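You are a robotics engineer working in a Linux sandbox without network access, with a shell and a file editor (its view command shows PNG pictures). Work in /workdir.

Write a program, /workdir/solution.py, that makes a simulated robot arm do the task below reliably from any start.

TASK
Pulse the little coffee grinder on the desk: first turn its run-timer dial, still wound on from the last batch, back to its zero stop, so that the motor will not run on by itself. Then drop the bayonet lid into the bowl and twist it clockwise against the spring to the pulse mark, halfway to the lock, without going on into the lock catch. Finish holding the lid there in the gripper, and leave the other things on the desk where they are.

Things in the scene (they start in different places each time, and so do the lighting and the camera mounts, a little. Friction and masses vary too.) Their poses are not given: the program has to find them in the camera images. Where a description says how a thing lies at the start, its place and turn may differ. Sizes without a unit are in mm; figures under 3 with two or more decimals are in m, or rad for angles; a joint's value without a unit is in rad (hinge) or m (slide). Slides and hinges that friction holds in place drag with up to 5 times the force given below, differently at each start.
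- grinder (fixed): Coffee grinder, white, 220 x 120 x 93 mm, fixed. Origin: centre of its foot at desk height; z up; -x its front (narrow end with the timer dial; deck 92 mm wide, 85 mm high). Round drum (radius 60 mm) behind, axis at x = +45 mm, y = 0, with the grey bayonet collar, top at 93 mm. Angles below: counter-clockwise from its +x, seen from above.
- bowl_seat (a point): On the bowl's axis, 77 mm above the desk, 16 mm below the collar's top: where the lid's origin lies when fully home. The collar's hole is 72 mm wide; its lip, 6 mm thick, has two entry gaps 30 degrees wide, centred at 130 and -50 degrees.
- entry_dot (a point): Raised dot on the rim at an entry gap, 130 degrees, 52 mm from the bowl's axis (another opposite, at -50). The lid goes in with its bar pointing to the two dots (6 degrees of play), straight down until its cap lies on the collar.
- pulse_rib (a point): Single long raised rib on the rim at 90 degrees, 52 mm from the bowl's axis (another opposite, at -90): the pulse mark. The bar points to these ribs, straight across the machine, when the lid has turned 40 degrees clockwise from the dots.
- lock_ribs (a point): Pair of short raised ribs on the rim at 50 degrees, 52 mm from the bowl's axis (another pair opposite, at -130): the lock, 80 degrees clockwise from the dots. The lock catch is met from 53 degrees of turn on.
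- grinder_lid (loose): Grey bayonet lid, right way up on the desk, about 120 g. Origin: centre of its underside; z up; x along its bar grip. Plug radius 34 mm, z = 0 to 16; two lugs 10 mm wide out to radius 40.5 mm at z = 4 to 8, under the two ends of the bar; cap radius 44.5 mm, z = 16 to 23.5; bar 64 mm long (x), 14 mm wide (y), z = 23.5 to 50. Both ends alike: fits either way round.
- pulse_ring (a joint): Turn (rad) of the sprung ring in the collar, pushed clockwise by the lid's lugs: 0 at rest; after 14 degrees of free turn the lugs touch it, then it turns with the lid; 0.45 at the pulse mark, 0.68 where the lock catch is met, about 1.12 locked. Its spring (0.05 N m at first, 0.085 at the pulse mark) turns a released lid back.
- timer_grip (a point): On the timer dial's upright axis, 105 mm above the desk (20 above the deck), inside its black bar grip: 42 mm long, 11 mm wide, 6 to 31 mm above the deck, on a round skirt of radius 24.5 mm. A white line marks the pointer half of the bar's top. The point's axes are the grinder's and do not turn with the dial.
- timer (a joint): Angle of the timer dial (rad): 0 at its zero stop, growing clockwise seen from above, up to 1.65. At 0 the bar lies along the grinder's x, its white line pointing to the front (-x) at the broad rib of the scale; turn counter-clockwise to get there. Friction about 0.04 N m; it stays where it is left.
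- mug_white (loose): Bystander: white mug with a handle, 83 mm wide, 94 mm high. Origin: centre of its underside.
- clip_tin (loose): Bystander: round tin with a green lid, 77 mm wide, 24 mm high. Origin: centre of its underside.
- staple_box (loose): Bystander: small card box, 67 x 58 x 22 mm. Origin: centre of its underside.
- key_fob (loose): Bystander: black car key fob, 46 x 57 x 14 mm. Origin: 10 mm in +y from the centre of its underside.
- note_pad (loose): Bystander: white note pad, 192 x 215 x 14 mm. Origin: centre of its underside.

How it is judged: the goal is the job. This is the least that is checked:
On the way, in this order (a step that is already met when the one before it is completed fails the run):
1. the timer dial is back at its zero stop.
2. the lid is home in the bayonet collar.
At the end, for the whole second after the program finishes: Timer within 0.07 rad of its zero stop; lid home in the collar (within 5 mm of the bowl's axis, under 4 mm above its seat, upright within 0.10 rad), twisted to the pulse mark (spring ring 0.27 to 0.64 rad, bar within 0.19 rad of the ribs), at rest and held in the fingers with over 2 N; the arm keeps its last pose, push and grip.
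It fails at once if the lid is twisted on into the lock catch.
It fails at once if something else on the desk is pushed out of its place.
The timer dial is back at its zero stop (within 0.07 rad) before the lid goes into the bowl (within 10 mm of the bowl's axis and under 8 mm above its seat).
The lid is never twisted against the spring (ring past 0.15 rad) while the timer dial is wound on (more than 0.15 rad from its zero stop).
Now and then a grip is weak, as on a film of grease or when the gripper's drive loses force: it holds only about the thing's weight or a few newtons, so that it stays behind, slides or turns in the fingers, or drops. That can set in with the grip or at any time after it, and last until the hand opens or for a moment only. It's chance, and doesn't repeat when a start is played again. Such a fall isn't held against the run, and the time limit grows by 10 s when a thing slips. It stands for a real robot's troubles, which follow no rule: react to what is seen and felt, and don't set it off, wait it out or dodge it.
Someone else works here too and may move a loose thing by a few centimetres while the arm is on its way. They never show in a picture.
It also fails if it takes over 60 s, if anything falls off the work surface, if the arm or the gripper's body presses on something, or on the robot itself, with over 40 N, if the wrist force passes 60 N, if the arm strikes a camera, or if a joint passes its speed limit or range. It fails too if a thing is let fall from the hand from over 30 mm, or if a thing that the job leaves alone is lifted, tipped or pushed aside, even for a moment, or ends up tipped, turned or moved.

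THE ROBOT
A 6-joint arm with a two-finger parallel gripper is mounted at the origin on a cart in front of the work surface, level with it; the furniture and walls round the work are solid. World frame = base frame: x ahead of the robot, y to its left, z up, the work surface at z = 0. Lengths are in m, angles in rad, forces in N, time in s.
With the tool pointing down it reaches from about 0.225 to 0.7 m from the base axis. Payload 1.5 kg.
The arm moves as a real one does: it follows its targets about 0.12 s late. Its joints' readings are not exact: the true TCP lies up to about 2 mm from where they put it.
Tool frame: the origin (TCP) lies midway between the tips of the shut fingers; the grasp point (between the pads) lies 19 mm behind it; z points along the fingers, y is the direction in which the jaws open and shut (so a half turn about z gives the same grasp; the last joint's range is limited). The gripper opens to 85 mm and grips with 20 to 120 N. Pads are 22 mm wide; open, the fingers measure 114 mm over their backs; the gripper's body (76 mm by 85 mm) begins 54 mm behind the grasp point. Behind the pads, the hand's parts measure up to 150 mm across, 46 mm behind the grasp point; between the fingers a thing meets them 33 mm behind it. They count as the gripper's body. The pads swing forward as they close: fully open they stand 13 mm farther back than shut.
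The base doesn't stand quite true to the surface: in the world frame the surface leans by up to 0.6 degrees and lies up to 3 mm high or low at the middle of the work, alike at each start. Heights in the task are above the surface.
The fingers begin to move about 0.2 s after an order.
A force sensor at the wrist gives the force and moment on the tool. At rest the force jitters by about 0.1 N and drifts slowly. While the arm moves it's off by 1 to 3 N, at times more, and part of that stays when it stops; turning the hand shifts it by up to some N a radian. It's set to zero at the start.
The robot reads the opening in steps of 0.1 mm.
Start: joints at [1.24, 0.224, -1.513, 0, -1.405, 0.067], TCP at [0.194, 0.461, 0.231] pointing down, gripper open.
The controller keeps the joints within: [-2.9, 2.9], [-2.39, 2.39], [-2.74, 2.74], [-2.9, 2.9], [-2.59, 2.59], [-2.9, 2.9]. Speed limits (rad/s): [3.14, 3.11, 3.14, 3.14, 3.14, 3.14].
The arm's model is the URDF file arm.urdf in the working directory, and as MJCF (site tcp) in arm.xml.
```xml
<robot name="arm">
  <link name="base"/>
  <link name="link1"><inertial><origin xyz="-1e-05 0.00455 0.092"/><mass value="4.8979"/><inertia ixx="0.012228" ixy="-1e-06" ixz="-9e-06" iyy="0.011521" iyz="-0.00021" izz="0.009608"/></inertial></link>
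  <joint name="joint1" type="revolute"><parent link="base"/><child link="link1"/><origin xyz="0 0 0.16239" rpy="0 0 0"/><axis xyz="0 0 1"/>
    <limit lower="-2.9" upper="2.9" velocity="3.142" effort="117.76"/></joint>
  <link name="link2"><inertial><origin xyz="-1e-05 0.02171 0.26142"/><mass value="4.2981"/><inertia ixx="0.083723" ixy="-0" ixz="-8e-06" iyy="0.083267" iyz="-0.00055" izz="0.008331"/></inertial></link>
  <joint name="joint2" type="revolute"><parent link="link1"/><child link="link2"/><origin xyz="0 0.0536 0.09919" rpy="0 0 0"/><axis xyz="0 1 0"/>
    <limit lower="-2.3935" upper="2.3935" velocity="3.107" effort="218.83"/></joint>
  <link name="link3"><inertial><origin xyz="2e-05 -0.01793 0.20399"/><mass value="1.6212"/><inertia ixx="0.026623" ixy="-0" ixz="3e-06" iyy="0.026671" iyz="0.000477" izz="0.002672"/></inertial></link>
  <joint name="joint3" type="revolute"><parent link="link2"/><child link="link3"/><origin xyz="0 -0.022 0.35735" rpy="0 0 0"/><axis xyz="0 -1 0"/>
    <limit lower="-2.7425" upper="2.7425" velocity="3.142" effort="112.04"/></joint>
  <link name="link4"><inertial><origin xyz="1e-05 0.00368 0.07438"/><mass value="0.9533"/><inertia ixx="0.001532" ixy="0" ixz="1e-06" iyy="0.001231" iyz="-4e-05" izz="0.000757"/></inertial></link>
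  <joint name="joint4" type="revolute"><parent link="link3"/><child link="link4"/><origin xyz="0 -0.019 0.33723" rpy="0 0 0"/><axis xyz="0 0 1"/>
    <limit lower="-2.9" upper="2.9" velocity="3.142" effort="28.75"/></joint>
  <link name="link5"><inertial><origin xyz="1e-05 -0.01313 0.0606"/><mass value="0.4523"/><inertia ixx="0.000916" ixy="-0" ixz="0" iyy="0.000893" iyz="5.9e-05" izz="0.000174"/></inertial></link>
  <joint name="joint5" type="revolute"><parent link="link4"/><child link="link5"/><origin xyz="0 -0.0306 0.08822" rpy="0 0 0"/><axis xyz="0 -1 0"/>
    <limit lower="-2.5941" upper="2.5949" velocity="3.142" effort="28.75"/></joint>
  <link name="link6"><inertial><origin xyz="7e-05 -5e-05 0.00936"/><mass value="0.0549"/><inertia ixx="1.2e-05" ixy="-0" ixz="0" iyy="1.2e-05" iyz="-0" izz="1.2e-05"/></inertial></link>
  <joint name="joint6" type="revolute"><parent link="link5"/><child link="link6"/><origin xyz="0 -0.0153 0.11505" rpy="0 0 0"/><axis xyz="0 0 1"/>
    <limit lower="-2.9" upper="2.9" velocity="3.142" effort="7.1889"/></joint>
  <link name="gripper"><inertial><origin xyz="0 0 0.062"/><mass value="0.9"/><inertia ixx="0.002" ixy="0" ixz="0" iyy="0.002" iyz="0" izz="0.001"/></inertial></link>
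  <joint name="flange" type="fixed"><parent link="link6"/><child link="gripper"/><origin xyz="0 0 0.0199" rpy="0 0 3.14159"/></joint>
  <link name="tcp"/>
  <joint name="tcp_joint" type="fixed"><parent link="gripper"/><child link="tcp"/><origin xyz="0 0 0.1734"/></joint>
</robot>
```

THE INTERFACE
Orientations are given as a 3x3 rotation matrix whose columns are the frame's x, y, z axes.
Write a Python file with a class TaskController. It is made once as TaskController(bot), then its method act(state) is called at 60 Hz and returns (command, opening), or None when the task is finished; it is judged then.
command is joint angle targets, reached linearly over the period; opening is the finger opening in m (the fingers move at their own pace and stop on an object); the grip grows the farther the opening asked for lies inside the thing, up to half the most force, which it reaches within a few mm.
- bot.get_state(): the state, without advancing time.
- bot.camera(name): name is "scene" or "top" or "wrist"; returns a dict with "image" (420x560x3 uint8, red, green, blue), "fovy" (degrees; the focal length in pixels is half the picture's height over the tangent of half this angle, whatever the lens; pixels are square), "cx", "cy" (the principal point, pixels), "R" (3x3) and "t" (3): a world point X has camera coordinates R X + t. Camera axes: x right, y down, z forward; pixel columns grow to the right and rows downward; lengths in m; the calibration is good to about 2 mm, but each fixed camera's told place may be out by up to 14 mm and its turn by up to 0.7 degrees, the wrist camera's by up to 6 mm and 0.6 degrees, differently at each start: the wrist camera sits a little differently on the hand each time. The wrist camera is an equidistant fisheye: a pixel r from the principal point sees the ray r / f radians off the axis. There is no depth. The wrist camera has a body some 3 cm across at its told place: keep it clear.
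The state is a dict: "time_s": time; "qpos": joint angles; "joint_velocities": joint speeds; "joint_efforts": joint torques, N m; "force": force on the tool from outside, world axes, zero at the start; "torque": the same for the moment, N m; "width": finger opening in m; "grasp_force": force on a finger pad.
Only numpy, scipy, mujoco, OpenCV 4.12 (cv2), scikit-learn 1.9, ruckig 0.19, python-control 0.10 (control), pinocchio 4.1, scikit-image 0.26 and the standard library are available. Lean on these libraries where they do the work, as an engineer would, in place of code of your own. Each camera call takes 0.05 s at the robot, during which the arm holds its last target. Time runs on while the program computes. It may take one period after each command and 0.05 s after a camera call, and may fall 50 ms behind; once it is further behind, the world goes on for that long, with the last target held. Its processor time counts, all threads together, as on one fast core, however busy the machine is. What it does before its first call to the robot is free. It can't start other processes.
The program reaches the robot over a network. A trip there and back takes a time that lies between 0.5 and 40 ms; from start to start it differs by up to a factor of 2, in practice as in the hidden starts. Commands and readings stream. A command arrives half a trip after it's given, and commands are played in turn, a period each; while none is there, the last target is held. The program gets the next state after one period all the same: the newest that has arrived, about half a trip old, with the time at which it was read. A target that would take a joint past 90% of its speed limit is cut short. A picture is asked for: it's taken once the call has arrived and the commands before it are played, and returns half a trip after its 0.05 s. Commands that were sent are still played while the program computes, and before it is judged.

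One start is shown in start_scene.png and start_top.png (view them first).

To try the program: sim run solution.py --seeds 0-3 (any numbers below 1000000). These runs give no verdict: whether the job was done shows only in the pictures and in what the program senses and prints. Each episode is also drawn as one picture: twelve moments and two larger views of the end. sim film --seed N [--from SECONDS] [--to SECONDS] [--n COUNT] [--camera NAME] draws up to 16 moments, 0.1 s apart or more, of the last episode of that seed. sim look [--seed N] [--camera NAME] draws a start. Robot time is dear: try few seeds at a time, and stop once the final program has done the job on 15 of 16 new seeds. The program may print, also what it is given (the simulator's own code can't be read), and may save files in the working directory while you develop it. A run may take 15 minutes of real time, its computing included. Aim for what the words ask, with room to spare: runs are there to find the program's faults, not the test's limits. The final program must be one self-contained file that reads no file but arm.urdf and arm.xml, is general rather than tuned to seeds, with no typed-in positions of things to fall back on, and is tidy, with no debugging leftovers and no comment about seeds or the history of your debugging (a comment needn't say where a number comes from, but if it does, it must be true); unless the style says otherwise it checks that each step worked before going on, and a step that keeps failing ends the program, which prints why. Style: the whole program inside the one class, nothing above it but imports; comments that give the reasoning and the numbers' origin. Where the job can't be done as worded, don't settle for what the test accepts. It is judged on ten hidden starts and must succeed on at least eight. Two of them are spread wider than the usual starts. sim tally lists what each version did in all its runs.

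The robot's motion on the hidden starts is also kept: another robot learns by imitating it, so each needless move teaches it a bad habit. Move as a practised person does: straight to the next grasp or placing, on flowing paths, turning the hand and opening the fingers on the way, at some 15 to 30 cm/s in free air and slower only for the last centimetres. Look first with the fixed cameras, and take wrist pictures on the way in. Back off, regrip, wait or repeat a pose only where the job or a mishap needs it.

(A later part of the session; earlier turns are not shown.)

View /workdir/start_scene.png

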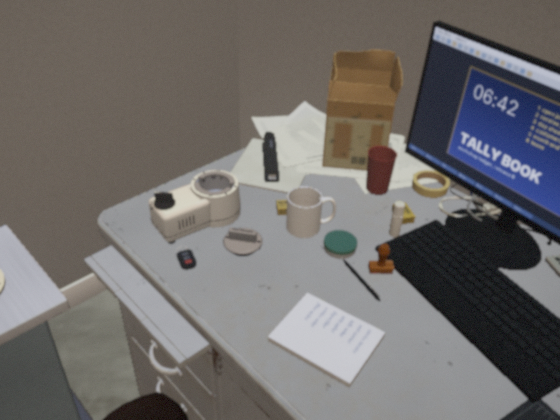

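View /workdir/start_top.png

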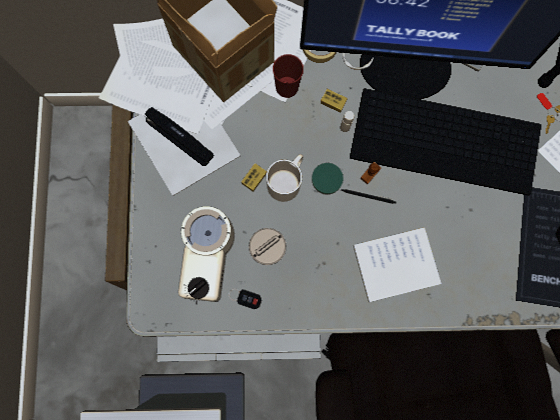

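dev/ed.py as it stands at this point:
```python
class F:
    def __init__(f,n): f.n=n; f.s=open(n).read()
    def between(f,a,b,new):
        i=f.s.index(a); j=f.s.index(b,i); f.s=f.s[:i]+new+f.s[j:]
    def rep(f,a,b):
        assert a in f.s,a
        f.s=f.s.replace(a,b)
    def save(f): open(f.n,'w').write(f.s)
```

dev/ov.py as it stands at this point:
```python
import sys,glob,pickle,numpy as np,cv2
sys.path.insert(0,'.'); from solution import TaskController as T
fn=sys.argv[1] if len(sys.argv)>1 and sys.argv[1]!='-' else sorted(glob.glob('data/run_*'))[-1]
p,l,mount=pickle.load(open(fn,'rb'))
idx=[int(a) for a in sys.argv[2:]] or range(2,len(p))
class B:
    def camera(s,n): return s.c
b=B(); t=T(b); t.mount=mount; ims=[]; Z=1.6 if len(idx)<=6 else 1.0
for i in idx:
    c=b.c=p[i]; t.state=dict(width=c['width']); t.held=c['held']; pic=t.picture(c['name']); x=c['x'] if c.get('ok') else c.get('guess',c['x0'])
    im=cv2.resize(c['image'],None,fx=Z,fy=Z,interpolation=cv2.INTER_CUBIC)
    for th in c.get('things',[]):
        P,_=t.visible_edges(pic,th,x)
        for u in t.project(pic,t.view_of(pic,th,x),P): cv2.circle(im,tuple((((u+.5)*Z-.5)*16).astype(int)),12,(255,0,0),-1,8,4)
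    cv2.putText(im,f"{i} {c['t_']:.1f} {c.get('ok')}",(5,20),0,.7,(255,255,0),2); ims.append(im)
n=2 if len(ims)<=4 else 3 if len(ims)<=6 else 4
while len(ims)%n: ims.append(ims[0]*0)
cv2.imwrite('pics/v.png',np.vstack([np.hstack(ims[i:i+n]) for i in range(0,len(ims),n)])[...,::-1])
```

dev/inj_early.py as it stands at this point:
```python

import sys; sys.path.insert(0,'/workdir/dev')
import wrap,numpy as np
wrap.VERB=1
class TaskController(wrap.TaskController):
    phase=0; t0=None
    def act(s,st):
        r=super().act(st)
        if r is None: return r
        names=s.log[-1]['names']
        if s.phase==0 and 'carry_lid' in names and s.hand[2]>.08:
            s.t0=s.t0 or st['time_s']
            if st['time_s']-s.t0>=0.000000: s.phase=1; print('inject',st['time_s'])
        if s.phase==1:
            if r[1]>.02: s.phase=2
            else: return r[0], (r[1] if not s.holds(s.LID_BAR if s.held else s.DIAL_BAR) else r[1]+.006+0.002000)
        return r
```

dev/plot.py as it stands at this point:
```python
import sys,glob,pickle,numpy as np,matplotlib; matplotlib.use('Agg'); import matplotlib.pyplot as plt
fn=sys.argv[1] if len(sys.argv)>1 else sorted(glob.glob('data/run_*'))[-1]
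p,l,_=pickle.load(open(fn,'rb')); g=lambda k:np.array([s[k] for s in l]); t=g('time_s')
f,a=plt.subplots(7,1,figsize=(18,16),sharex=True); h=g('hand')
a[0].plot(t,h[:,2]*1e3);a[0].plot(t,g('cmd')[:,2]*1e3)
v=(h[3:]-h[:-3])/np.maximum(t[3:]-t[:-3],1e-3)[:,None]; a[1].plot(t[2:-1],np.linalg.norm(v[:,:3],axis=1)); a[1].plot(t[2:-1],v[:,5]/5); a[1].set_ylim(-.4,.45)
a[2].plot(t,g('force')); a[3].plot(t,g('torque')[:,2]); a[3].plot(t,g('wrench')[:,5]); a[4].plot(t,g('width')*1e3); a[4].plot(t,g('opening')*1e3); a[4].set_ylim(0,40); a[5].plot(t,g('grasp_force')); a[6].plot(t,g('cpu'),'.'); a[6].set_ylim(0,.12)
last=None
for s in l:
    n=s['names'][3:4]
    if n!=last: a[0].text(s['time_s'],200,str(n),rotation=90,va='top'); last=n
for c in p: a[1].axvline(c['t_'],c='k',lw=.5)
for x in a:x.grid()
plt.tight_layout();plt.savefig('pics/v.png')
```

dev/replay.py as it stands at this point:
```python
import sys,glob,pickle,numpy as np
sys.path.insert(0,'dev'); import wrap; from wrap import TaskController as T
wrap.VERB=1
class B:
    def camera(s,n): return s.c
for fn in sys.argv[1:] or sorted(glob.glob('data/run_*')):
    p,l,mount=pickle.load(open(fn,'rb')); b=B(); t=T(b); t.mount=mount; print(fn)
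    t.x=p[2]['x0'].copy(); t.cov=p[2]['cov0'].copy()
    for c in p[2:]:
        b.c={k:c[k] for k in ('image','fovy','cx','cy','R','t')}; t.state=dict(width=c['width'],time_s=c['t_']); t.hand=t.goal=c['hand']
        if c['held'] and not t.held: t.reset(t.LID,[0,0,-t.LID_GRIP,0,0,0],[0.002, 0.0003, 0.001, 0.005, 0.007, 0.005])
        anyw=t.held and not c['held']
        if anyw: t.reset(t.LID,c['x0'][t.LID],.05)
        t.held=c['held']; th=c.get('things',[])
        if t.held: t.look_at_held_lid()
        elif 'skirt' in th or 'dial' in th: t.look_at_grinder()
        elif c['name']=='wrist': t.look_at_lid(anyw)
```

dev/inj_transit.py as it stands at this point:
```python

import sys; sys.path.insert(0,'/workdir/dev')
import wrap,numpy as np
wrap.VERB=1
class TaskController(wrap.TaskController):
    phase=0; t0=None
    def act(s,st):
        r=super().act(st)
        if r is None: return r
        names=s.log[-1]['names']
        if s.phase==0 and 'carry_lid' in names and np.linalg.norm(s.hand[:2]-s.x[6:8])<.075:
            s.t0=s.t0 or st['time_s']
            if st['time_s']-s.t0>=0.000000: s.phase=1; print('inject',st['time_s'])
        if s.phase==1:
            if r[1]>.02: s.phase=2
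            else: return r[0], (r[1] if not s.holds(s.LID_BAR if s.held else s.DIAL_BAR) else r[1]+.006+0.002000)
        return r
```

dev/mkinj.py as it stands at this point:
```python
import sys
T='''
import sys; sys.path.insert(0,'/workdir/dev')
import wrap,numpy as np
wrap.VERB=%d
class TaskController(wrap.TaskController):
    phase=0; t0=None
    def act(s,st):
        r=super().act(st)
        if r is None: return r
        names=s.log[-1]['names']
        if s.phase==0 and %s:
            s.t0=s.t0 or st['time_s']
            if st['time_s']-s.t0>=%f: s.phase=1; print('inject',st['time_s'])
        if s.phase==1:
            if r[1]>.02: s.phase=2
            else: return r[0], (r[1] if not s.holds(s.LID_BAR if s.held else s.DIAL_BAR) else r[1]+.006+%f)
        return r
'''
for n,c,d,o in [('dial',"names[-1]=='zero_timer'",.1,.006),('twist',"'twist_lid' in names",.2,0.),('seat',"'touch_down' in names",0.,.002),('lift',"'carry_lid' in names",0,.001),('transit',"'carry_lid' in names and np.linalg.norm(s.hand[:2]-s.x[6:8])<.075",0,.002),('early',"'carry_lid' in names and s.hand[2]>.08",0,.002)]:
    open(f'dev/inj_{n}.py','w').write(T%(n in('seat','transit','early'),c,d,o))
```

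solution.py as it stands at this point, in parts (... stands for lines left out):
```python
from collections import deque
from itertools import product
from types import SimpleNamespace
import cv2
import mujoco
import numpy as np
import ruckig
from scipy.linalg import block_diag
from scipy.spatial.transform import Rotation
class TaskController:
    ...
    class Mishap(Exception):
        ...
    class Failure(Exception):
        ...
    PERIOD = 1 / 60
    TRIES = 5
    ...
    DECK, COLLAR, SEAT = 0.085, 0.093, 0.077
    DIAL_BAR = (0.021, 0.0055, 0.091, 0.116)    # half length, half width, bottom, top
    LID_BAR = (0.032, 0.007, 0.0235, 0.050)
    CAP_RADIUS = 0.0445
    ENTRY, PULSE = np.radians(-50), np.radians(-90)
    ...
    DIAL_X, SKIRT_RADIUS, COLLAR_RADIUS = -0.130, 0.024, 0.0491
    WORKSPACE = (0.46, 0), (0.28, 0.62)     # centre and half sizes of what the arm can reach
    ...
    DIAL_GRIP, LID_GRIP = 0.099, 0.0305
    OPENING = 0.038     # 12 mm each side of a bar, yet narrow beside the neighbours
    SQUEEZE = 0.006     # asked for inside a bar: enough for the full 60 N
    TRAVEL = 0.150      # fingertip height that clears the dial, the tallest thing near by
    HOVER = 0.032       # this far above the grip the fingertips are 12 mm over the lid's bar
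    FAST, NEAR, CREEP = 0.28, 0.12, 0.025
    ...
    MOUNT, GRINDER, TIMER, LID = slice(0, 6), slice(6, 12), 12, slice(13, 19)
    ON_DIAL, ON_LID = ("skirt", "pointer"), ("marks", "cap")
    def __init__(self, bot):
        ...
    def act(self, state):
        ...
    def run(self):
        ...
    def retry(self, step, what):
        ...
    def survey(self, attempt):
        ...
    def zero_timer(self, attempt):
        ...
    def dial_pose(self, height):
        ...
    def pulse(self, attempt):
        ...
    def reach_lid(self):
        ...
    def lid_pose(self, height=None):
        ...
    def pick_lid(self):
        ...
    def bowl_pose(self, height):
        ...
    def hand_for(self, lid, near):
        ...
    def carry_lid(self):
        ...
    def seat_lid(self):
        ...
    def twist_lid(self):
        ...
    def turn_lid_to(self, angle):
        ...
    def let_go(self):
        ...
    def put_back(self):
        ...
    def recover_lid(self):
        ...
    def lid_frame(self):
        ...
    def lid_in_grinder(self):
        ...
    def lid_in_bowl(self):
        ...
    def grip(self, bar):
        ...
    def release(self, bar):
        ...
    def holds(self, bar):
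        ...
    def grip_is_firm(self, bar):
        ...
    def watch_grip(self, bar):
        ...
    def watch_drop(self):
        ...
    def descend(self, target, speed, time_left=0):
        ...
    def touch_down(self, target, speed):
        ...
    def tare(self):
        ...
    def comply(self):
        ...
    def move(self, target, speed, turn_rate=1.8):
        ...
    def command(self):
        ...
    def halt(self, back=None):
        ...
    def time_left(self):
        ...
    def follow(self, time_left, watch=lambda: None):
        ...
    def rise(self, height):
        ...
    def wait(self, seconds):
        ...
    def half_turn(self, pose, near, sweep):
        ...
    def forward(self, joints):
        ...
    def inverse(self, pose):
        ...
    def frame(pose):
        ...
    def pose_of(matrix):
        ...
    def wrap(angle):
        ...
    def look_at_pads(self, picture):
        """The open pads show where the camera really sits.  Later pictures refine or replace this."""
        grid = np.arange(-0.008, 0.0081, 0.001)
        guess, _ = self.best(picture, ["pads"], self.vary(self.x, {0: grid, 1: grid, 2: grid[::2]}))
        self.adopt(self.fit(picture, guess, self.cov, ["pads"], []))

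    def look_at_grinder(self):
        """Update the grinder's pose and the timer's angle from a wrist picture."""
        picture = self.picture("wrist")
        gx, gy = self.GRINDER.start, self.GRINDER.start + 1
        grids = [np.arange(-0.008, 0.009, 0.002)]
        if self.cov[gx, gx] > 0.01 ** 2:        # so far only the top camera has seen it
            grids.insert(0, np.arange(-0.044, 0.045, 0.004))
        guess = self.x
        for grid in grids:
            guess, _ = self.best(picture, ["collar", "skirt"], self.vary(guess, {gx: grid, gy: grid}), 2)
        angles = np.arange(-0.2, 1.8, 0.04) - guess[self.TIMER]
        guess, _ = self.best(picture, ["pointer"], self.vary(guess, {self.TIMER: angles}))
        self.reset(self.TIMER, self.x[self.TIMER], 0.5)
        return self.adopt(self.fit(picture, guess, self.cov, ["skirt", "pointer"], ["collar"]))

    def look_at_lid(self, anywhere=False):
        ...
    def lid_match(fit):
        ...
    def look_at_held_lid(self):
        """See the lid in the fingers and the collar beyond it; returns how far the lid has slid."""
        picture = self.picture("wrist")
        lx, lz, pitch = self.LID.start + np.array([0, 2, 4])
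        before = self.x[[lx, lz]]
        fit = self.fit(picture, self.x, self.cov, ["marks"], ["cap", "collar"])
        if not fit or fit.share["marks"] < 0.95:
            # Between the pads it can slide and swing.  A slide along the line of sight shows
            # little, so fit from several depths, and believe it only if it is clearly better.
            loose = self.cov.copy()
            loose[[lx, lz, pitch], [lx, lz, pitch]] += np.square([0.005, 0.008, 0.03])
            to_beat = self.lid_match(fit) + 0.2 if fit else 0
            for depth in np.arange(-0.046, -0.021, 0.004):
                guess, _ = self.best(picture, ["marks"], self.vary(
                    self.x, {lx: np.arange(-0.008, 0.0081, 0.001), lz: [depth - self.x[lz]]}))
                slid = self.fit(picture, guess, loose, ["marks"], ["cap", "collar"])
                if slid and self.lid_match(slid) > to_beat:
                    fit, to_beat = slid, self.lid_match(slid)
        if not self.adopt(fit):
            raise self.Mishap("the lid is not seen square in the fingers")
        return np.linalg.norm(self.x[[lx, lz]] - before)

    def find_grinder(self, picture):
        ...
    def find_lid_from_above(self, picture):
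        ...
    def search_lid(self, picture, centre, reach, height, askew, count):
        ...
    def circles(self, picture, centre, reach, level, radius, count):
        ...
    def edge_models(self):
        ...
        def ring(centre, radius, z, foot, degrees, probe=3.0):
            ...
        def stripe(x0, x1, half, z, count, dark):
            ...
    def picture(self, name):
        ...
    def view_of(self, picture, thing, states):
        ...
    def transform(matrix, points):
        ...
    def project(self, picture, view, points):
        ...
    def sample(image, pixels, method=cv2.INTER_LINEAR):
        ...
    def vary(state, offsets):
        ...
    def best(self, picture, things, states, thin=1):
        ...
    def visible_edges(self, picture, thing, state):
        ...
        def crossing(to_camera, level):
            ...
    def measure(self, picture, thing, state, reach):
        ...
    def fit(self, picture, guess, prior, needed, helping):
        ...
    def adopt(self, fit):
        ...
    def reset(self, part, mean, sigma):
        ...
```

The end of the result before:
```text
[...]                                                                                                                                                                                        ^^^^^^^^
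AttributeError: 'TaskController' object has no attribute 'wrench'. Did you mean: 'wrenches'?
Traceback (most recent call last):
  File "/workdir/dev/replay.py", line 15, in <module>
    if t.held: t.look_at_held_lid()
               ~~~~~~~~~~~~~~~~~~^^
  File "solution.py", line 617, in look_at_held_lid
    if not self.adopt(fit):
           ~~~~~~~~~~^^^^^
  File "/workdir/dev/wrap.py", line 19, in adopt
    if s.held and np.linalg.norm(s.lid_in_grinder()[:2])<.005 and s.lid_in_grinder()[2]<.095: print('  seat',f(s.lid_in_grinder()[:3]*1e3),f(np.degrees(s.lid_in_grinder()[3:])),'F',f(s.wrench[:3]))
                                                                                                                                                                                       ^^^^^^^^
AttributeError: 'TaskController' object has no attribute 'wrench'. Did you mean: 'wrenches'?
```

```bash
cd /workdir; sed -i 's/t.mount=mount; print(fn)/t.mount=mount; t.wrench=np.zeros(6); print(fn)/' dev/replay.py; python dev/replay.py data/run_1799220202494112488.pkl data/run_1799220218729903670.pkl data/run_1799220238422730836.pkl | grep -E "mar|False" | sed 's/m\[.*T/T/'; python dev/replay.py $(ls data/run_* | head -15) | grep -E "mar|False" | sed 's/m\[.*T/T/' | awk '{print $2,$3}' | sort | uniq -c
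```

```text
  7.11 True mar1.00 cap1.00 T0.000 l[-198.0 -269.3 -0.0|0.0 0.0 107.9]
  7.62 True mar1.00 cap1.00 T0.000 l[-197.9 -268.8 -0.1|0.0 0.1 107.9]
  8.93 True mar1.00 cap1.00 col0.00 T0.000 l[-0.4 0.1 -30.4|-0.0 0.0 -0.0]
  10.48 True mar1.00 cap0.81 col1.00 T0.000 l[-0.4 0.1 -30.4|-0.0 0.0 -0.0]
  10.86 True mar1.00 cap0.90 col1.00 T0.001 l[-0.4 0.1 -30.4|-0.0 -0.0 -0.0]
  12.09 True mar1.00 cap1.00 col0.86 T0.001 l[-0.3 0.1 -30.4|-0.0 -0.0 -0.0]
  13.09 True mar1.00 cap0.91 T0.000 l[0.3 0.2 77.1|0.0 0.0 117.0]
  14.00 True mar1.00 cap0.60 T0.000 l[0.1 -0.5 77.1|0.0 -0.0 116.9]
  14.72 True mar1.00 cap0.87 T0.000 l[0.2 -0.4 77.1|0.0 0.0 117.1]
  16.45 True mar1.00 cap0.90 col0.97 T0.000 l[-0.2 0.1 -29.5|0.0 -0.1 0.1]
  6.61 True mar1.00 cap1.00 T0.001 l[-82.5 -162.2 -0.0|0.0 0.0 159.2]
  7.12 True mar1.00 cap1.00 T0.000 l[-82.6 -161.8 -0.0|0.0 -0.0 159.1]
  8.42 True mar1.00 cap1.00 col0.00 T0.000 l[-0.0 0.1 -30.1|-0.0 -0.0 0.0]
  9.44 True mar1.00 cap0.90 col1.00 T0.000 l[-0.0 0.1 -30.1|-0.0 -0.0 0.0]
  9.82 True mar1.00 cap0.90 col1.00 T0.000 l[-0.0 0.1 -30.1|-0.0 -0.0 -0.0]
  11.52 True mar0.93 cap0.48 col0.89 T-0.001 l[0.2 0.1 -39.9|-0.0 -5.5 -0.0]
  12.11 True mar1.00 cap0.95 T-0.001 l[-1.1 -1.3 77.1|0.0 -0.0 130.9]
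  12.20 True mar1.00 cap0.91 T-0.001 l[-1.0 -1.4 77.1|0.0 0.0 130.9]
  14.12 True mar1.00 cap0.95 col0.96 T-0.001 l[0.9 0.2 -29.4|0.1 0.0 0.1]
  8.15 True mar1.00 cap1.00 T-0.006 l[-78.7 408.6 -0.0|0.0 0.0 171.0]
  8.71 True mar1.00 cap1.00 T-0.007 l[-78.5 408.3 -0.0|0.0 0.1 171.0]
  11.39 True mar1.00 cap1.00 T-0.008 l[-79.4 409.0 -0.0|0.0 0.1 170.9]
  11.39 True mar1.00 cap0.96 T-0.008 l[-79.4 409.0 0.0|0.0 0.0 170.9]
  12.54 True mar1.00 cap1.00 col0.00 T-0.009 l[-0.1 0.0 -29.7|0.0 0.1 -0.1]
  14.40 True mar1.00 cap0.90 col0.90 T-0.009 l[-0.2 0.0 -29.8|0.0 0.1 -0.2]
  14.78 True mar1.00 cap0.90 col1.00 T-0.009 l[-0.1 0.0 -29.7|0.0 0.0 -0.2]
  16.04 True mar1.00 cap1.00 col0.89 T-0.008 l[-0.2 0.0 -29.7|0.0 0.1 -0.2]
  17.24 True mar1.00 cap0.95 col0.97 T-0.009 l[-0.1 0.0 -29.7|-0.0 0.1 -0.1]
      1 False T0.010
      2 False T0.800
    104 True mar1.00
```

```bash
cd /workdir; cat > dev/edit9.py <<'E'
from ed import F
f=F('solution.py'); rep=f.rep
rep('''            loose[[lx, lz, pitch], [lx, lz, pitch]] += np.square([0.005, 0.008, 0.03])
''','''            loose[self.LID, self.LID] += np.diag(np.square([0.005, 0.001, 0.008, 0.01, 0.03, 0.02]))
''')
rep('lx, lz, pitch = self.LID.start + np.array([0, 2, 4])','lx, ly, lz = self.LID.start + np.arange(3)')
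rep('''self.vary(
                    self.x, {lx: np.arange(-0.008, 0.0081, 0.001), lz: [depth - self.x[lz]]}))''','''self.vary(self.x, {
                    lx: np.arange(-0.008, 0.0081, 0.001), ly: [0, -0.001, 0.001], lz: [depth - self.x[lz]]}))''')
f.save()
E
PYTHONPATH=dev python dev/edit9.py; python dev/replay.py data/run_1799220218729903670.pkl | grep -E "11.52" | sed 's/m\[.*T/T/'; python dev/ov.py data/run_1799220218729903670.pkl 9 10 11 13
```

View /workdir/pics/v.png

```text
  11.52 True mar1.00 cap1.00 col0.89 T-0.000 l[0.5 -0.8 -24.6|-0.1 -0.1 0.4]
```

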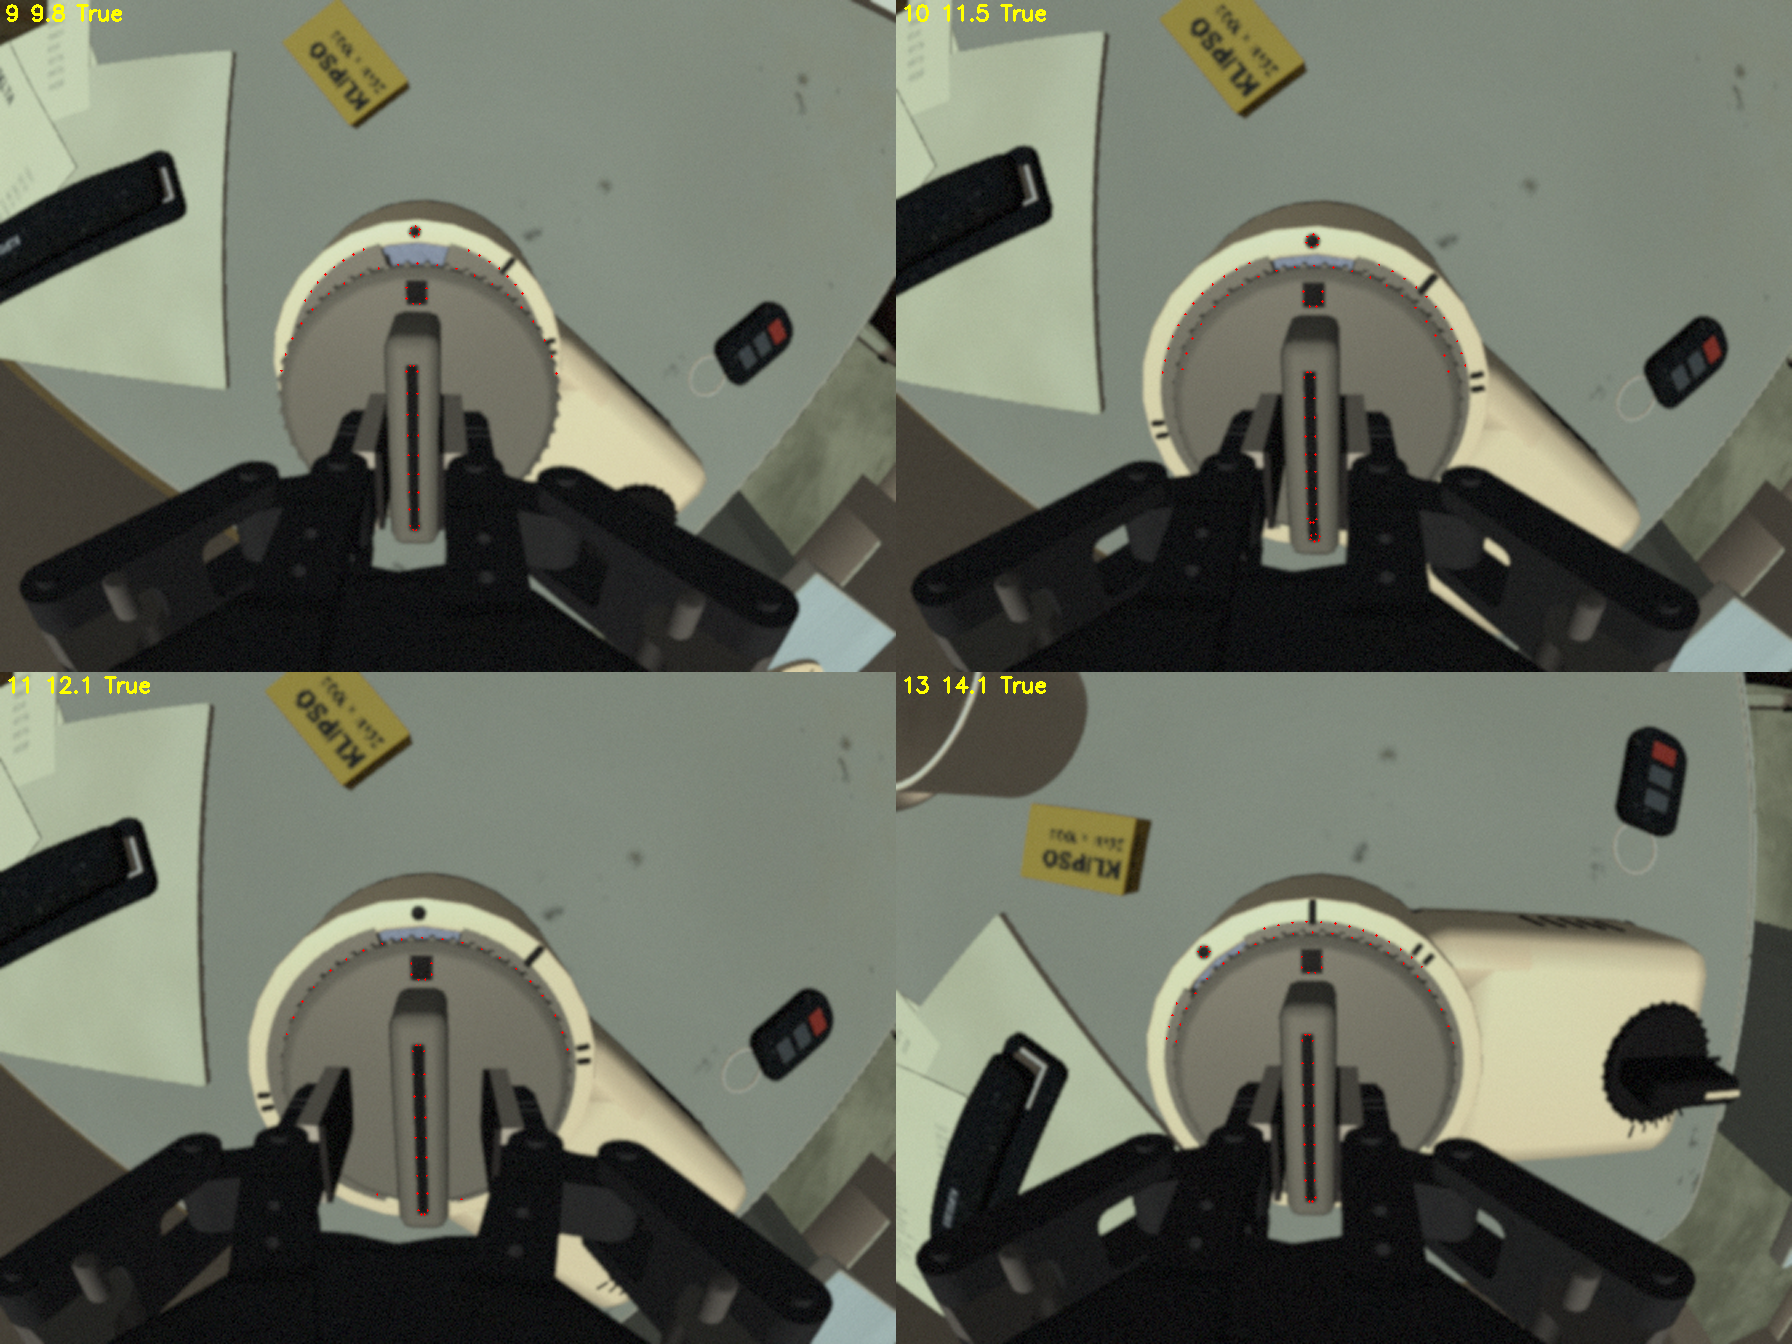

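```bash
cd /workdir; sed -i "s/,.002)\]/,.002)]/" dev/mkinj.py; sed -i "s/r\[1\]+.006+%f)/r[1]+.006+%f)/" dev/mkinj.py; python - <<'E'
s=open('/workdir/dev/mkinj.py').read()
# once the bar has left the fingers, let them shut as they would after a real slip
s=s.replace("if r[1]>.02: s.phase=2","if r[1]>.02 or (s.held and st['time_s']-s.t0>.45 and 'twist_lid' not in names): s.phase=2").replace("n in('seat','transit','early')","0")
open('/workdir/dev/mkinj.py','w').write(s)
E
python dev/mkinj.py; sed -i 's/<.075/<.13/' dev/inj_transit.py; sim run dev/inj_transit.py --seeds 19-20 | cut -c1-200; sim run dev/inj_early.py --seeds 21 | cut -c1-200
```

```text
seed 19: ran (18.26 s, 0.06 s of it while the program computed)
  peaks (forces smoothed over 0.04 s; joint_speed as a share of its limit): {'wrist_N': 26.12, 'joint_speed': 0.44}
  printed:
    /workdir/data/run_1799220351136580265.pkl
    inject 10.7917
    11.6 s, bringing the lid to the pulse mark: the lid dropped
      seat 0.3 -0.4 78.0 0.0 -0.0 -50.0 F -0.8 1.7 6.9
      seat -0.5 -1.0 77.8 0.3 0.1 -89.5 F 2.6 -0.5 12.4
    Done at 16.9 s: timer -0.027 rad, bar +0.009 rad from the ribs, lid +0.8 mm above its seat, twist 0.16 N m, grip 63 N
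seed 20: ran (18.42 s, 0.11 s of it while the program computed)
  peaks (forces smoothed over 0.04 s; joint_speed as a share of its limit): {'wrist_N': 14.36, 'joint_speed': 0.43}; upsets: ['grinder_lid was moved 26 mm at 7.2 s']
  printed:
    /workdir/data/run_1799220351147378003.pkl
    inject 10.925
      11.29 False  m[0.8 -1.8 -3.6|-0.4 -0.1 -0.1] sd[0.3 0.3 0.6] g[492.9 -288.1 -0.2|-0.4 -0.0 1.3] T-0.002 l[-0.1 0.1 -30.3|0.0 0.2 -0.0]
    11.3 s, bringing the lid to the pulse mark: the lid is not seen square in the fingers
      seat 0.1 -0.2 77.6 -0.0 -0.0 -50.0 F -0.3 1.5 9.6
      seat 0.0 -0.7 77.7 0.1 -0.0 -89.5 F 1.0 -1.2 9.6
    Done at 17.1 s: timer -0.003 rad, bar +0.009 rad from the ribs, lid +0.7 mm above its seat, twist 0.15 N m, grip 62 N
seed 19 drawn, picture: /workdir/pics/film_25_19.png
seed 20 drawn, picture: /workdir/pics/film_25_20.png
2 run
seed 21: ran (19.21 s)
  peaks (forces smoothed over 0.04 s; joint_speed as a share of its limit): {'wrist_N': 25.43, 'joint_speed': 0.49}
  printed:
    /workdir/data/run_1799220376266111439.pkl
    inject 8.9667
    9.7 s, bringing the lid to the pulse mark: the lid dropped
      seat 0.2 -0.1 78.1 -0.0 -0.0 -50.0 F -1.4 1.1 9.7
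      seat -0.1 -1.0 78.0 0.1 -0.1 -89.4 F 2.3 -1.1 5.8
    Done at 17.8 s: timer +0.002 rad, bar +0.010 rad from the ribs, lid +1.0 mm above its seat, twist 0.13 N m, grip 62 N
seed 21 drawn, picture: /workdir/pics/film_26_21.png
1 run
```

```bash
cd /workdir; python dev/plot.py data/run_1799220351147378003.pkl; cp pics/v.png pics/v2.png; python dev/ov.py data/run_1799220351136580265.pkl
```

View /workdir/pics/v.png

View /workdir/pics/v2.png

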